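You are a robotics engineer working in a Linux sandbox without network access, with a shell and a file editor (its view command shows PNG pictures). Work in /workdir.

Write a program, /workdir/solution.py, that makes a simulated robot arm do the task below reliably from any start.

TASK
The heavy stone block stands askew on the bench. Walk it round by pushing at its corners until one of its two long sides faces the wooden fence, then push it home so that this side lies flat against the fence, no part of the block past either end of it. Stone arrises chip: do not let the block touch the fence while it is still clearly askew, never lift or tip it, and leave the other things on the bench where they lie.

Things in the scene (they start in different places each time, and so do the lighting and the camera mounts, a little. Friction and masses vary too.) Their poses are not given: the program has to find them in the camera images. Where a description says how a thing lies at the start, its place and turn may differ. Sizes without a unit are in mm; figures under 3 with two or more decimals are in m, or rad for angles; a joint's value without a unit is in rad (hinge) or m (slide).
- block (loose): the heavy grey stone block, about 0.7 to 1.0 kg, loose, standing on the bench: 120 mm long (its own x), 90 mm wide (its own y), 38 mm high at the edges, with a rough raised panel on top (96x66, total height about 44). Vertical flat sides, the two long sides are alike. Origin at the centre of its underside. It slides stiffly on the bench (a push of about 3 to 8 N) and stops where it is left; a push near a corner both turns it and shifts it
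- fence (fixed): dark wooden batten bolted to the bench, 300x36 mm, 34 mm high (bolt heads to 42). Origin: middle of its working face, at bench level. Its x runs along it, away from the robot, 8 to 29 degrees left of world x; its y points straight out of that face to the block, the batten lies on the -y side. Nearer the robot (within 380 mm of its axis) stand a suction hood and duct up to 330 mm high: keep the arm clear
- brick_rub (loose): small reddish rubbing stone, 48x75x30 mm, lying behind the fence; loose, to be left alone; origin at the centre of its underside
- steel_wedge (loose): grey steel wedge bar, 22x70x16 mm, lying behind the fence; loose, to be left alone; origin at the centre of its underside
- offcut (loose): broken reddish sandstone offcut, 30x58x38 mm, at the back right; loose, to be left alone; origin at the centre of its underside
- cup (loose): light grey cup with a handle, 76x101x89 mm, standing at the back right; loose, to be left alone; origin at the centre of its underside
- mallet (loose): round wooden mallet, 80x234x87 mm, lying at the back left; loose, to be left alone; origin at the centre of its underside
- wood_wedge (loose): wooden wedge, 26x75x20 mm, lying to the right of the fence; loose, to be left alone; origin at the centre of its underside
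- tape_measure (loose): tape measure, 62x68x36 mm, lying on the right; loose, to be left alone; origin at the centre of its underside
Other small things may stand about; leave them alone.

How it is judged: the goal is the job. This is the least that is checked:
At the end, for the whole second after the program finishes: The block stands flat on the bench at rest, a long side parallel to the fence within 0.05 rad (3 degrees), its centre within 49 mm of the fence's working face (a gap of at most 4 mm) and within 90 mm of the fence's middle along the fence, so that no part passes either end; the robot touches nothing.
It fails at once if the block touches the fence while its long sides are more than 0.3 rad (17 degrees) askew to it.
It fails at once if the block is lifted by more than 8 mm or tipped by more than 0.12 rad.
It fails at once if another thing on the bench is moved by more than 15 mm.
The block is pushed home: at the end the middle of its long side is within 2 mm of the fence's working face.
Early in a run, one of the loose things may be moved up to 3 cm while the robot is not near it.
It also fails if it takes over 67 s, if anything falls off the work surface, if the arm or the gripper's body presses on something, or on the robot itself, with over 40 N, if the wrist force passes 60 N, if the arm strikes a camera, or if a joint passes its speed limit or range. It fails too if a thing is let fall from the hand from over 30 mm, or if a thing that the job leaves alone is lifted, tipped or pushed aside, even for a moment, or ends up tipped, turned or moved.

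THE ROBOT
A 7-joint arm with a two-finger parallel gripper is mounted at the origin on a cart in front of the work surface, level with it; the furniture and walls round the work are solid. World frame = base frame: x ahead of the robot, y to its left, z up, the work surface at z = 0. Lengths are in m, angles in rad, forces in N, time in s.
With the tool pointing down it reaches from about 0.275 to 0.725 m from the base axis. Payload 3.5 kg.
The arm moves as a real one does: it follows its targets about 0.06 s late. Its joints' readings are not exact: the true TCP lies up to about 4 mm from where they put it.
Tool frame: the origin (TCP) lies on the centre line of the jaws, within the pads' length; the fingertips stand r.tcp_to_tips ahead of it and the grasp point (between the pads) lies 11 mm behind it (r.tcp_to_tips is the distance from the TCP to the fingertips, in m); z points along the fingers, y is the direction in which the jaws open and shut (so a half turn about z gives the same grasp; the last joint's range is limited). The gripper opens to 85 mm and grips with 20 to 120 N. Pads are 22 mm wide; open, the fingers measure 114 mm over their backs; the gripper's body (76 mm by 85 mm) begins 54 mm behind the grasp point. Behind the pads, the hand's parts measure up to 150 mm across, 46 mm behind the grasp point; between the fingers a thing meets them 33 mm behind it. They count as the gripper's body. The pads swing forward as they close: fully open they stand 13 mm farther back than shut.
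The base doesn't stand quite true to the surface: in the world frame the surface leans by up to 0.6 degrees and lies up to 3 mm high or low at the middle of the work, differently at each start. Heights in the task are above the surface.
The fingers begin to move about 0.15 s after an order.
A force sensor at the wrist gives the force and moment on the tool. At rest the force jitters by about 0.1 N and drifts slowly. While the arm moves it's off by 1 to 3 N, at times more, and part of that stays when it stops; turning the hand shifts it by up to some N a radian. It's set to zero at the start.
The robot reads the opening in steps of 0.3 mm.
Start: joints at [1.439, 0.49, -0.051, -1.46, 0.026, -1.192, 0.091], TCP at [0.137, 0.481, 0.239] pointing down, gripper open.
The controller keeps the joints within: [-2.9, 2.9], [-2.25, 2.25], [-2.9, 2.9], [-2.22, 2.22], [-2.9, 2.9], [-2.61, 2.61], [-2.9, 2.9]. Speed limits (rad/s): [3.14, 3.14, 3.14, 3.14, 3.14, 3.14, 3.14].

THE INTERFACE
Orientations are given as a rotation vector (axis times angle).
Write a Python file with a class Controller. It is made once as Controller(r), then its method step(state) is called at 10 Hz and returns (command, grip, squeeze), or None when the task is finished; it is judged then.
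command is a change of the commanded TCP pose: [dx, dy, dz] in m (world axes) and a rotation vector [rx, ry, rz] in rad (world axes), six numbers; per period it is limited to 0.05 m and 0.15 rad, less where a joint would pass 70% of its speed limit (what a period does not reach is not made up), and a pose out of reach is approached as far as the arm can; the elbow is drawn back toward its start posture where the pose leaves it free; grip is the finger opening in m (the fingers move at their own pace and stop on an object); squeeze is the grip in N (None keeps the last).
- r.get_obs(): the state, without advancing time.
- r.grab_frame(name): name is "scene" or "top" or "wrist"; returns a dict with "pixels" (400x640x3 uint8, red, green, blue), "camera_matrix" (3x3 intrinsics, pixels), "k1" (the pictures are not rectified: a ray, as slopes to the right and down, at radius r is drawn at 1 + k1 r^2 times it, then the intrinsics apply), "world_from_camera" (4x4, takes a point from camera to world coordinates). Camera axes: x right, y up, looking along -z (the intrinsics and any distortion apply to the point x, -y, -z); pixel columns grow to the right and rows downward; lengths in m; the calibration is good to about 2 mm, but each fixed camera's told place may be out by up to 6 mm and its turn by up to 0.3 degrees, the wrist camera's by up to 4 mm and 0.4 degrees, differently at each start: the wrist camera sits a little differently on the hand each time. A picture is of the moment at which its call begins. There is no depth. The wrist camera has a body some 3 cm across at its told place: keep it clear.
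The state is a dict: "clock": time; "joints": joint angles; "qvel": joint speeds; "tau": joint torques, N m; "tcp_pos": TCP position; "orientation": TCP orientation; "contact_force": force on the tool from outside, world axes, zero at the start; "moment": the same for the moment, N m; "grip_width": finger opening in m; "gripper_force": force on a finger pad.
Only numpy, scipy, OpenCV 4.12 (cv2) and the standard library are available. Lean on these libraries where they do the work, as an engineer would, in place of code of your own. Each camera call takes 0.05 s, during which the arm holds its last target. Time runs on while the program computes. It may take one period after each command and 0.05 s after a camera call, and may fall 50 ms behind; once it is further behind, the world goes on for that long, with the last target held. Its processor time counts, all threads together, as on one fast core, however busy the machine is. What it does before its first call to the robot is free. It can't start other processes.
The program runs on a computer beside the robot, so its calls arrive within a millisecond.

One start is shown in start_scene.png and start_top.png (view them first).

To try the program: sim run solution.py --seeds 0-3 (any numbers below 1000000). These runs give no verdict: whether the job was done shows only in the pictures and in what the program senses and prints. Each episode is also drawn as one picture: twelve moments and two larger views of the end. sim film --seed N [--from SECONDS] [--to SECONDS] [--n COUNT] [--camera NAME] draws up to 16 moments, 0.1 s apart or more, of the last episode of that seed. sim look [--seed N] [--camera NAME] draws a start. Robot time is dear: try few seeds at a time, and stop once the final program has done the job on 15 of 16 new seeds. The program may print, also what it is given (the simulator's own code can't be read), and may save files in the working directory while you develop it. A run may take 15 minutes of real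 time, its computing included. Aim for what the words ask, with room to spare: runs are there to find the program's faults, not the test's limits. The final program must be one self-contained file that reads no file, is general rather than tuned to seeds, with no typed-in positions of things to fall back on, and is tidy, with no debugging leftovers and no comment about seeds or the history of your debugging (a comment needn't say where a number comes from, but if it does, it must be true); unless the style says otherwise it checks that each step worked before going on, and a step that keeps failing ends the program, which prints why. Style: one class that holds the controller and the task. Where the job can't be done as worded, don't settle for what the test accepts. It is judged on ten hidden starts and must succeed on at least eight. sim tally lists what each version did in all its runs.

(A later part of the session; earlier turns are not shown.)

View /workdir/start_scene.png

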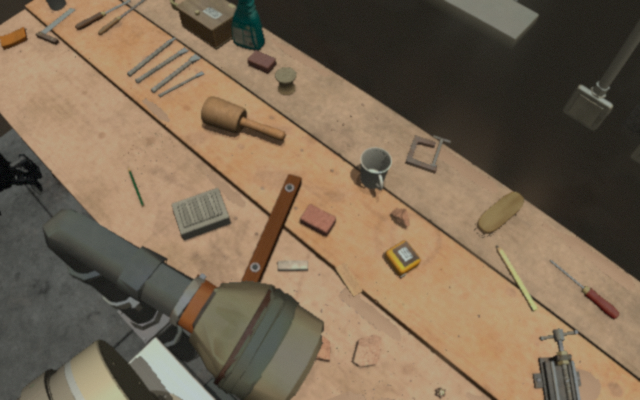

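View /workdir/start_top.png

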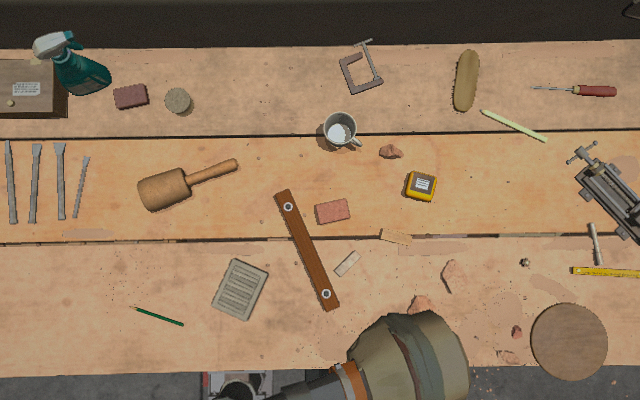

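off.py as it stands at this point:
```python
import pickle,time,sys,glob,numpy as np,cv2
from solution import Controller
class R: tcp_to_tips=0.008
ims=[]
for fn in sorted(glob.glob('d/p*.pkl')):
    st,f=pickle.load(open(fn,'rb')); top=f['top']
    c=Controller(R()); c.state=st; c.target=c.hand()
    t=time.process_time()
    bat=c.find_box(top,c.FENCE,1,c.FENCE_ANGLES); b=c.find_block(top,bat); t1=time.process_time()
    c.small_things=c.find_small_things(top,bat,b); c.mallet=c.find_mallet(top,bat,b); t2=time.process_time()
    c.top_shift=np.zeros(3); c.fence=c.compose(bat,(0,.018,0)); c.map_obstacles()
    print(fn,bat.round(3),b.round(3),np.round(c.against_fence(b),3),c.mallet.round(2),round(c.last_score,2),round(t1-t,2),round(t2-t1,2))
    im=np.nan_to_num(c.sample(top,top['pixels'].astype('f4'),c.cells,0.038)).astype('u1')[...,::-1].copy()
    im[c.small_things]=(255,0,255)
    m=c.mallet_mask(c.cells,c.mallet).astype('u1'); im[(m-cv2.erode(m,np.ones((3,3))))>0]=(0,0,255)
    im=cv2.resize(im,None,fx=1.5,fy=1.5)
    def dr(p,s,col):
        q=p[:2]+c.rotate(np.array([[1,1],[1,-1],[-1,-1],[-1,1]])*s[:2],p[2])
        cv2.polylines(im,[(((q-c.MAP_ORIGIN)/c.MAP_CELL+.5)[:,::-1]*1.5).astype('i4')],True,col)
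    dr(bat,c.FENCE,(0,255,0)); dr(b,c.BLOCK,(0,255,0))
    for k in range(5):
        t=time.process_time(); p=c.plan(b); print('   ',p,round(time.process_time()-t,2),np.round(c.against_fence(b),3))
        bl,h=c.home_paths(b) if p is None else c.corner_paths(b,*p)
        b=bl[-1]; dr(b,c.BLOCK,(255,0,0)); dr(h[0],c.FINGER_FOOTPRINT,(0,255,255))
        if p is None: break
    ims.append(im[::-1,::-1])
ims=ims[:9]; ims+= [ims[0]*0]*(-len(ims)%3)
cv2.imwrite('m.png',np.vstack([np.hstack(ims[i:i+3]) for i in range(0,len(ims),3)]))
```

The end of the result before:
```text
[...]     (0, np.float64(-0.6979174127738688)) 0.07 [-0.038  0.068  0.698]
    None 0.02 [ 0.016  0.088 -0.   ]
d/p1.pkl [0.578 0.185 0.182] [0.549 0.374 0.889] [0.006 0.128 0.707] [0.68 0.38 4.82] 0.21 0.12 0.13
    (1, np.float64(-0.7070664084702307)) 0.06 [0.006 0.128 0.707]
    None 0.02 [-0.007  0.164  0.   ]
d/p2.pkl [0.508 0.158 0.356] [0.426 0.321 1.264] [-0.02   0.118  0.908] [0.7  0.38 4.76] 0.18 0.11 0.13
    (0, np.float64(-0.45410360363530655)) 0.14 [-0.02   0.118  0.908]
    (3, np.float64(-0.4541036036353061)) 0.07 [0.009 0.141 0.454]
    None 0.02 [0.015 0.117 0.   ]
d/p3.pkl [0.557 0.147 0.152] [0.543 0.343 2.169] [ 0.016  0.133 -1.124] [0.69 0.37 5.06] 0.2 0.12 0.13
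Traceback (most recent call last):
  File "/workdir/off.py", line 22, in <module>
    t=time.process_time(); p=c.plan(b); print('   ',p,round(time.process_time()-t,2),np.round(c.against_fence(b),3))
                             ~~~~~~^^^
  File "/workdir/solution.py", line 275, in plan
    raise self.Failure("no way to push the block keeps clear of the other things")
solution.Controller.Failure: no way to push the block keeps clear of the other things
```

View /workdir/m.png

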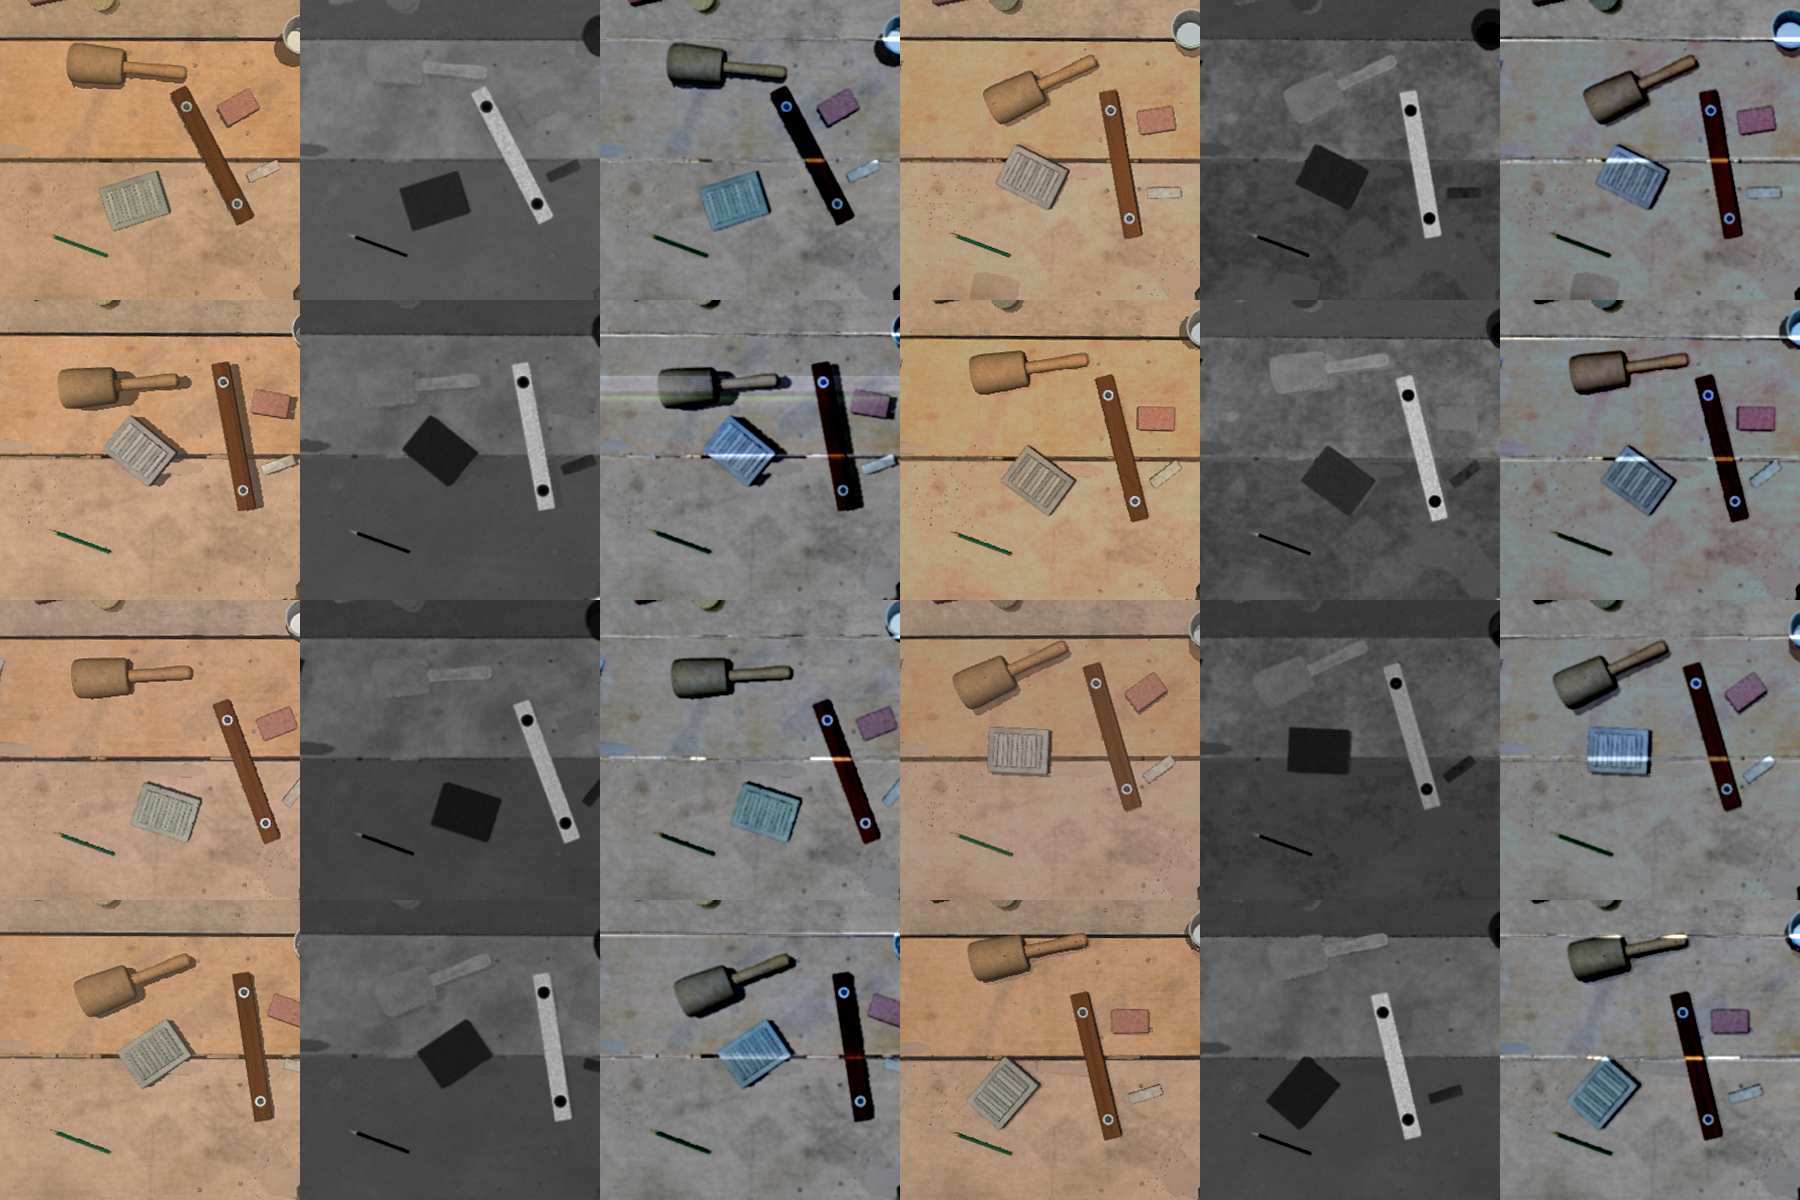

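```bash
cd /workdir; python3 - <<'E'
s=open('off.py').read()
s=s.replace("        t=time.process_time(); p=c.plan(b); print(","        t=time.process_time()\n        try: p=c.plan(b)\n        except c.Failure: print('   FAIL'); break\n        print(")
open('off.py','w').write(s)
E
OMP_NUM_THREADS=1 python3 off.py
```

View /workdir/m.png

```text
d/p0.pkl [0.54  0.228 0.48 ] [0.448 0.384 1.876] [-0.009  0.118  1.396] [0.71 0.39 4.64] 0.19 0.12 0.13
    (2, np.float64(-0.6979174127738692)) 0.23 [-0.009  0.118  1.396]
    (0, np.float64(-0.6979174127738688)) 0.07 [-0.038  0.068  0.698]
    None 0.02 [ 0.016  0.088 -0.   ]
d/p1.pkl [0.578 0.185 0.182] [0.549 0.374 0.889] [0.006 0.128 0.707] [0.68 0.38 4.82] 0.21 0.12 0.13
    (1, np.float64(-0.7070664084702307)) 0.06 [0.006 0.128 0.707]
    None 0.02 [-0.007  0.164  0.   ]
d/p2.pkl [0.508 0.158 0.356] [0.426 0.321 1.264] [-0.02   0.118  0.908] [0.7  0.38 4.76] 0.18 0.12 0.13
    (0, np.float64(-0.45410360363530655)) 0.13 [-0.02   0.118  0.908]
    (3, np.float64(-0.4541036036353061)) 0.07 [0.009 0.141 0.454]
    None 0.02 [0.015 0.117 0.   ]
d/p3.pkl [0.557 0.147 0.152] [0.543 0.343 2.169] [ 0.016  0.133 -1.124] [0.69 0.37 5.06] 0.2 0.12 0.14
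   FAIL
d/p4.pkl [0.522 0.211 0.173] [0.496 0.389 1.111] [0.005 0.117 0.938] [0.68 0.36 5.11] 0.19 0.12 0.13
    (1, np.float64(-0.46889859720631843)) 0.1 [0.005 0.117 0.938]
    (1, np.float64(-0.46889859720631843)) 0.1 [-0.011  0.136  0.469]
    None 0.02 [-0.017  0.161  0.   ]
d/p5.pkl [0.554 0.209 0.247] [0.489 0.377 0.932] [-0.022  0.117  0.685] [0.84 0.55 3.19] 0.16 0.12 0.13
    (3, np.float64(-0.6848454380952811)) 0.07 [-0.022  0.117  0.685]
    None 0.02 [-0.009  0.081 -0.   ]
d/p6.pkl [0.578 0.229 0.284] [0.549 0.416 1.523] [0.025 0.124 1.239] [0.7  0.42 5.11] 0.2 0.12 0.13
   FAIL
d/p7.pkl [0.519 0.261 0.234] [0.464 0.448 2.427] [-0.009  0.132 -0.949] [0.74 0.39 4.89] 0.14 0.12 0.14
    (3, np.float64(0.3162096812560698)) 0.09 [-0.009  0.132 -0.949]
    (3, np.float64(0.31620968125606996)) 0.08 [ 0.003  0.144 -0.632]
    (1, np.float64(0.3162096812560691)) 0.1 [ 0.011  0.16  -0.316]
    None 0.02 [0.008 0.143 0.   ]
```

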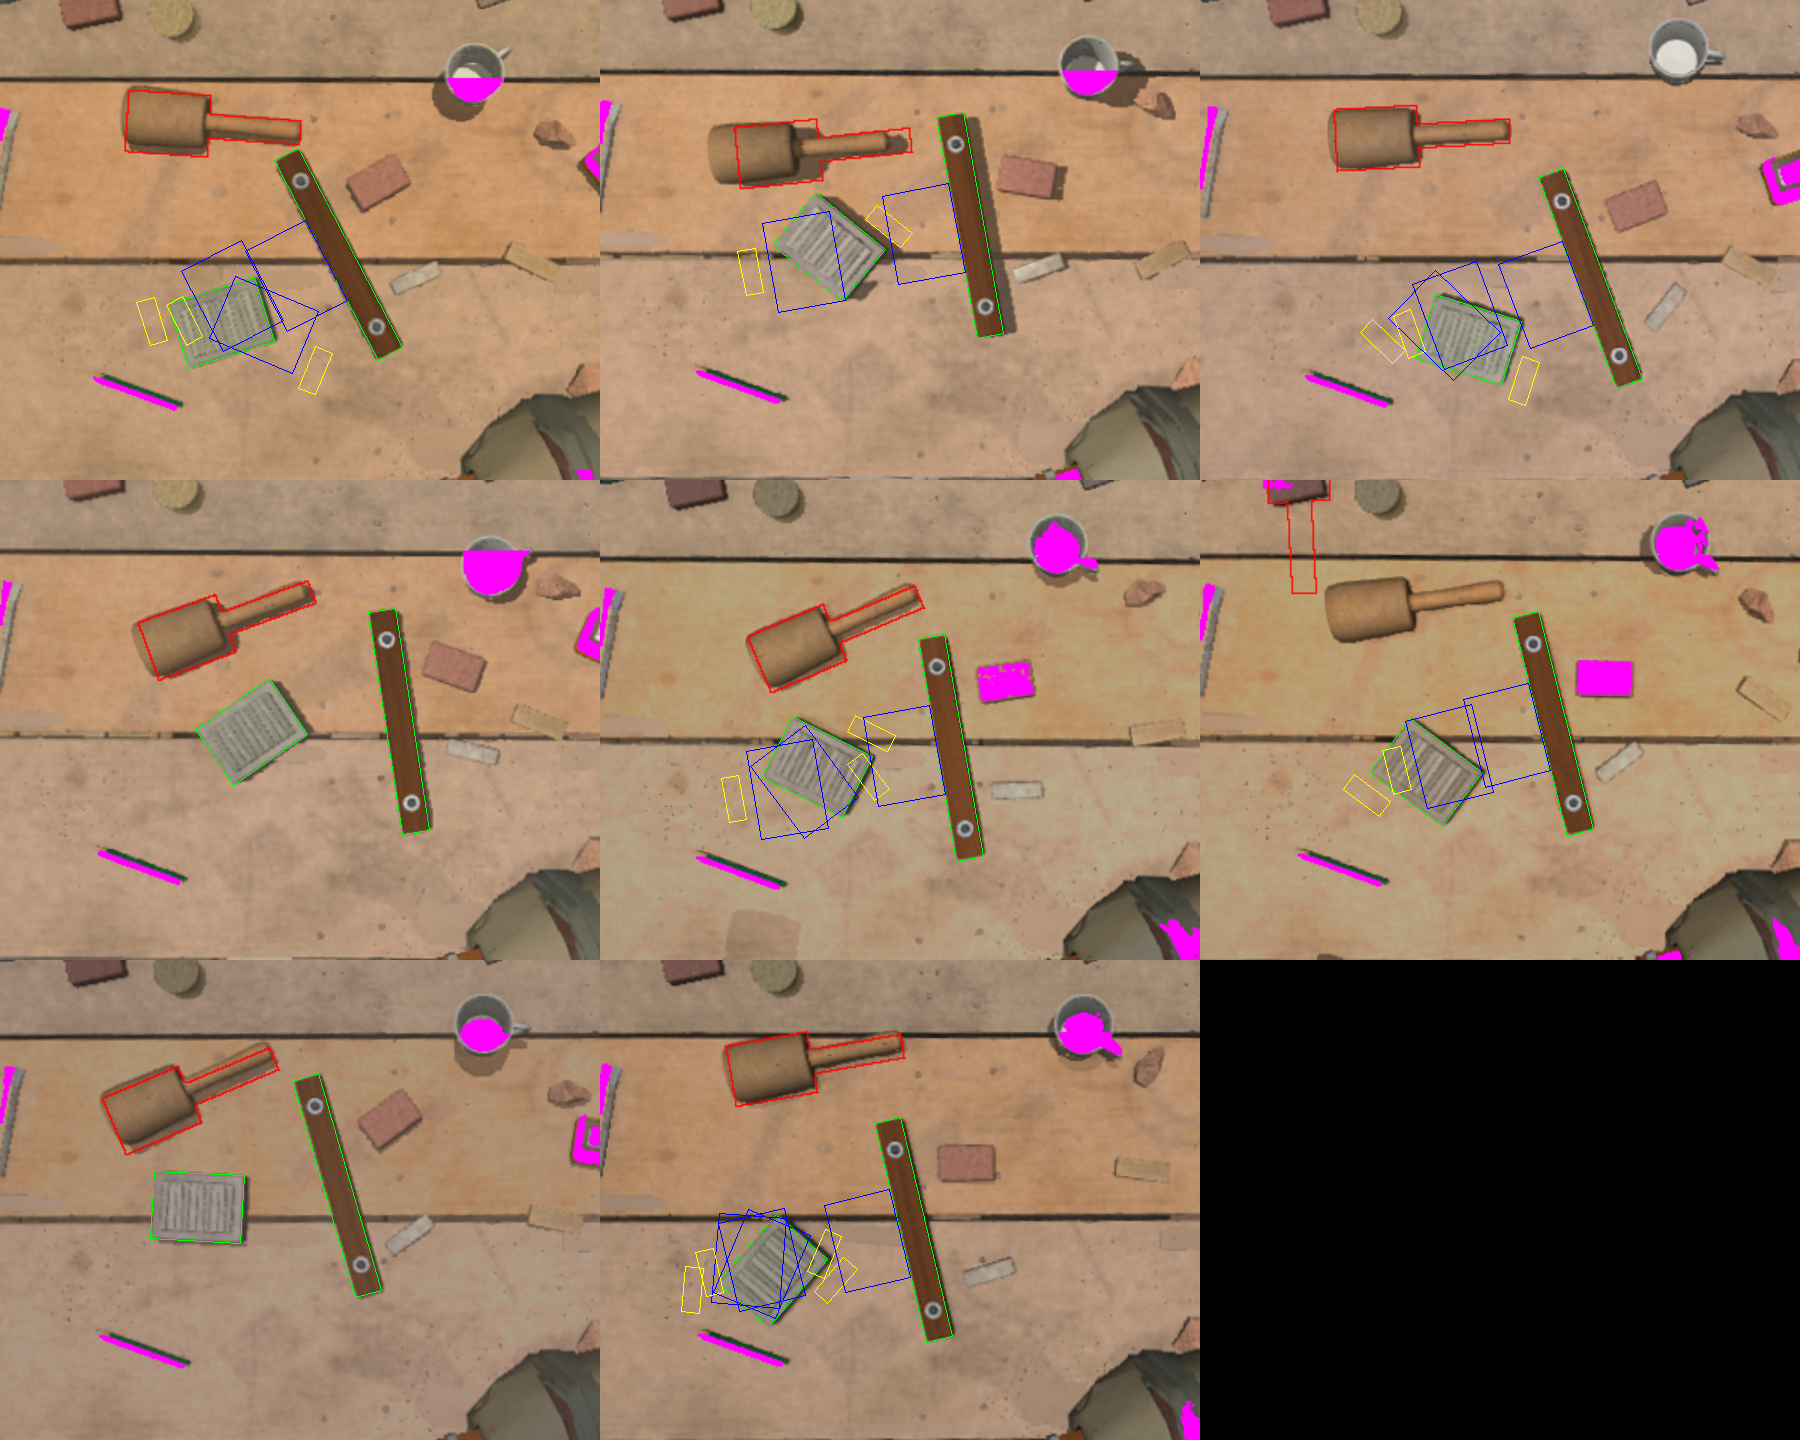

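```bash
cd /workdir; cat > tail.py <<'E'

import pickle,os
Base=Controller
class Controller(Base):
    def __init__(s,r):
        s.log=[];s.frames=[];s.ev=[]
        class W:
            tcp_to_tips=r.tcp_to_tips
            def grab_frame(_,n):
                f=r.grab_frame(n); s.frames.append((s.state['clock'],n,f)); return f
        super().__init__(W())
    def step(s,st):
        out=super().step(st); s.log.append((st,s.target))
        if out is None:
            q=s.frames[0][2]['world_from_camera'][0,3]
            pickle.dump((s.log,s.frames,s.ev,s.fence,s.top_shift),open(f'd/r{int(q*1e6)}.pkl','wb')); print('saved',int(q*1e6),'shift',s.top_shift)
        return out
    def fmt(s,b):
        a,g,k=s.against_fence(b); return f'({a*1e3:.1f},{g*1e3:.1f},{np.degrees(k):.1f})'
    def look(s,g):
        b=yield from super().look(g); print(f"{s.state['clock']:.1f} look exp {s.fmt(g)} got {s.fmt(b)}"); s.ev.append(('look',b)); return b
    def push_corner(s,b,*p):
        print(f"{s.state['clock']:.1f} corner",np.round(p,3)); s.ev.append(('corner',b,p)); r=yield from super().push_corner(b,*p)
        if not r[0]: print('  NOT OK')
        return r
    def push_home(s,b):
        print(f"{s.state['clock']:.1f} home"); r=yield from super().push_home(b)
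        if not r[0]: print('  NOT OK')
        return r
    def seat(s,h,g,rest):
        p=s.target.copy(); r=yield from super().seat(h,g,rest); print(f"{s.state['clock']:.1f} seat gap {g*1e3:.1f} went {np.linalg.norm(s.target-p)*1e3:.1f} F {(s.state['contact_force']-rest).round(1)}"); return r
E
cat > t2.py <<'E'
Dev=Controller
class Controller(Dev):
    def task(s):
        yield from super().task()
        yield from s.move((0.42,0.52,0.5),0.135)
        for z in (0.135,0.035):
            yield from s.move((0.42,0.52,0.5),z); yield from s.settle()
            for k in range(18):
                yield s.command(s.target+np.array([.42,.52,0,0])/.668*.01)
                if k%2: print(z,np.hypot(*s.target[:2]).round(3),np.hypot(*s.state['tcp_pos'][:2]).round(3),s.state['tcp_pos'][2].round(3),s.state['joints'].round(2))
            yield from s.wait(.3); s.target=s.hand()
            yield from s.move((0.42,0.52,0.5),z)
E
cat solution.py tail.py t2.py > dev.py; sim run dev.py --seeds 1
```

```text
seed 1: stopped at 38.67 s: the arm or the gripper's body pressed on something with over 40 N (arm upper2 on suction_hood_c1) (38.67 s, 0.57 s of it while the program computed)
  peaks (forces smoothed over 0.04 s; joint_speed as a share of its limit): {'wrist_N': 16.46, 'joint_speed': 0.74}
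  printed:
    3.4 look exp (-8.2,117.8,79.6) got (-7.6,117.0,79.7)
    3.4 corner [ 2.    -0.695]
    12.3 look exp (-36.2,68.0,39.8) got (-38.9,70.1,39.1)
    12.3 corner [ 0.    -0.682]
    19.7 look exp (13.7,88.8,0.0) got (9.8,85.6,-3.4)
    19.7 home
    29.1 seat gap 21.9 went 27.6 F [-6.9 14.   3.2]
    31.1 look exp (-0.0,0.0,0.0) got (1.2,-4.7,-0.2)
    Block home: gap -4.7 mm, skew -0.2 deg, 1 mm from the fence's middle
    0.135 0.688 0.683 0.137 [ 0.97  1.02  0.02 -0.77 -0.02 -1.35  0.48]
    0.135 0.708 0.703 0.135 [ 0.95  1.07  0.08 -0.64 -0.07 -1.43  0.5 ]
    0.135 0.728 0.723 0.136 [ 0.93  1.14  0.17 -0.47 -0.16 -1.53  0.51]
    0.135 0.748 0.741 0.131 [ 0.92  1.24  0.41 -0.23 -0.4  -1.7   0.51]
    0.135 0.768 0.747 0.123 [ 0.81  1.2   0.86 -0.32 -0.79 -1.74  0.56]
    0.135 0.789 0.753 0.118 [ 0.66  1.21  1.3  -0.46 -1.16 -1.81  0.62]
    0.135 0.809 0.758 0.107 [ 0.6   1.3   1.69 -0.5  -1.53 -1.91  0.61]
    0.135 0.829 0.761 0.105 [ 0.61  1.31  1.74 -0.46 -1.59 -1.91  0.59]
    0.135 0.849 0.767 0.105 [ 0.61  1.31  1.73 -0.47 -1.59 -1.9   0.59]
    0.035 0.688 0.682 0.034 [ 0.7   0.99  0.56 -1.15 -0.51 -1.14  0.77]
    0.035 0.708 0.702 0.033 [ 0.72  1.05  0.57 -1.02 -0.53 -1.21  0.74]
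    0.035 0.728 0.722 0.033 [ 0.74  1.11  0.6  -0.87 -0.55 -1.29  0.7 ]
    0.035 0.748 0.743 0.033 [ 0.76  1.19  0.66 -0.69 -0.61 -1.4   0.66]
    0.035 0.768 0.762 0.032 [ 0.77  1.29  0.86 -0.45 -0.82 -1.56  0.61]
    0.035 0.789 0.768 0.023 [ 0.68  1.34  1.31 -0.47 -1.23 -1.68  0.62]
seed 1 drawn, picture: /workdir/pics/film_9_1.png
1 run
```

View /workdir/pics/film_9_1.png

```bash
cd /workdir; ls d; sim film --seed 1 --from 5 --to 38.6 --n 12 --camera scene
```

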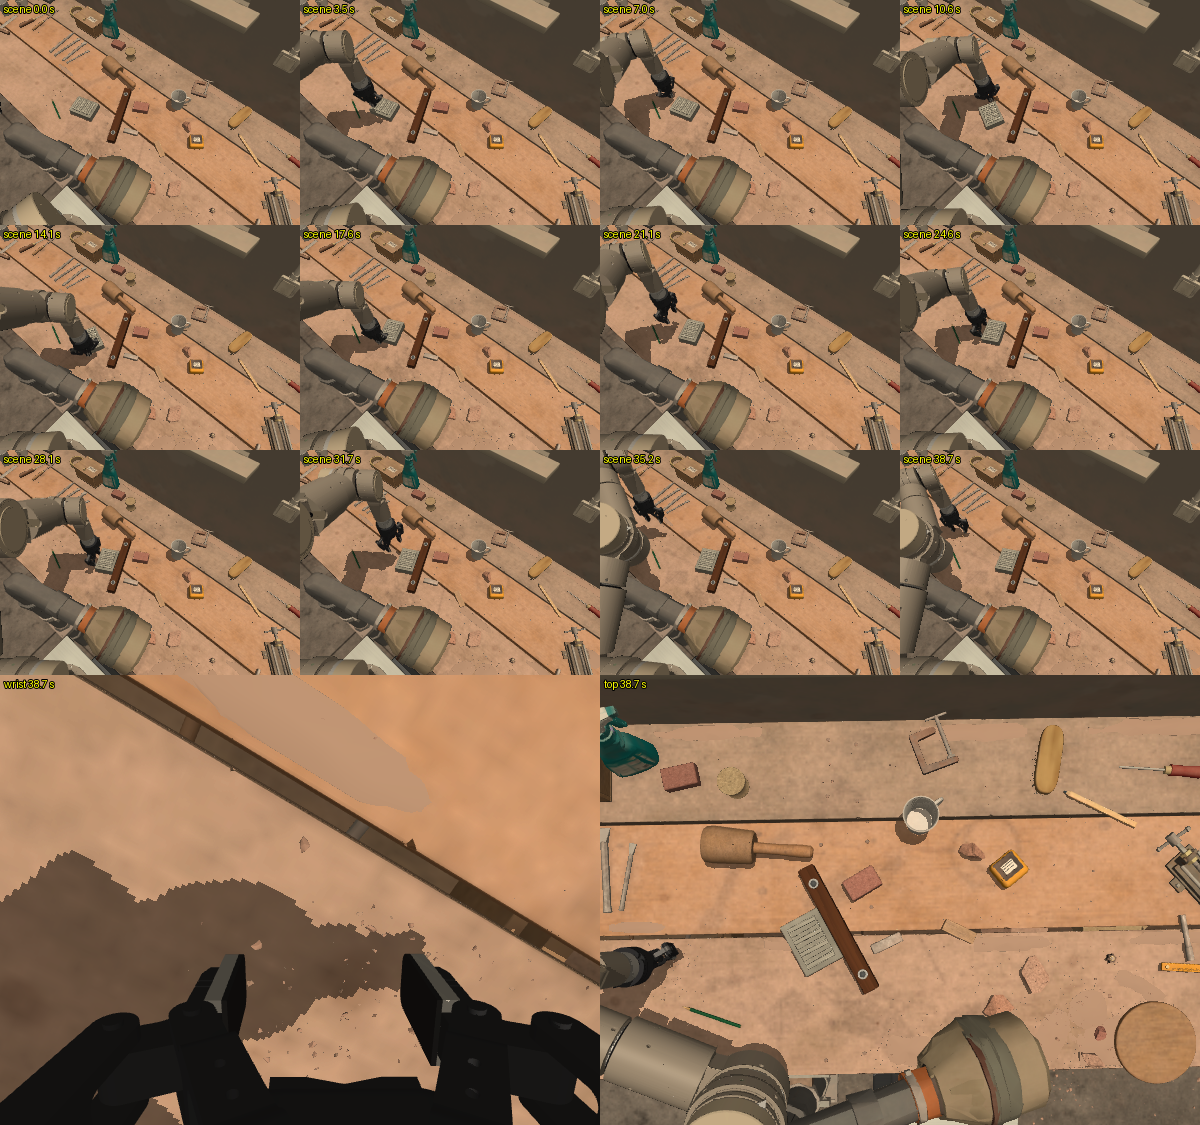

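```text
p0.pkl
p1.pkl
p2.pkl
p3.pkl
p4.pkl
p5.pkl
p6.pkl
p7.pkl
picture: /workdir/pics/part_0_1.png
```

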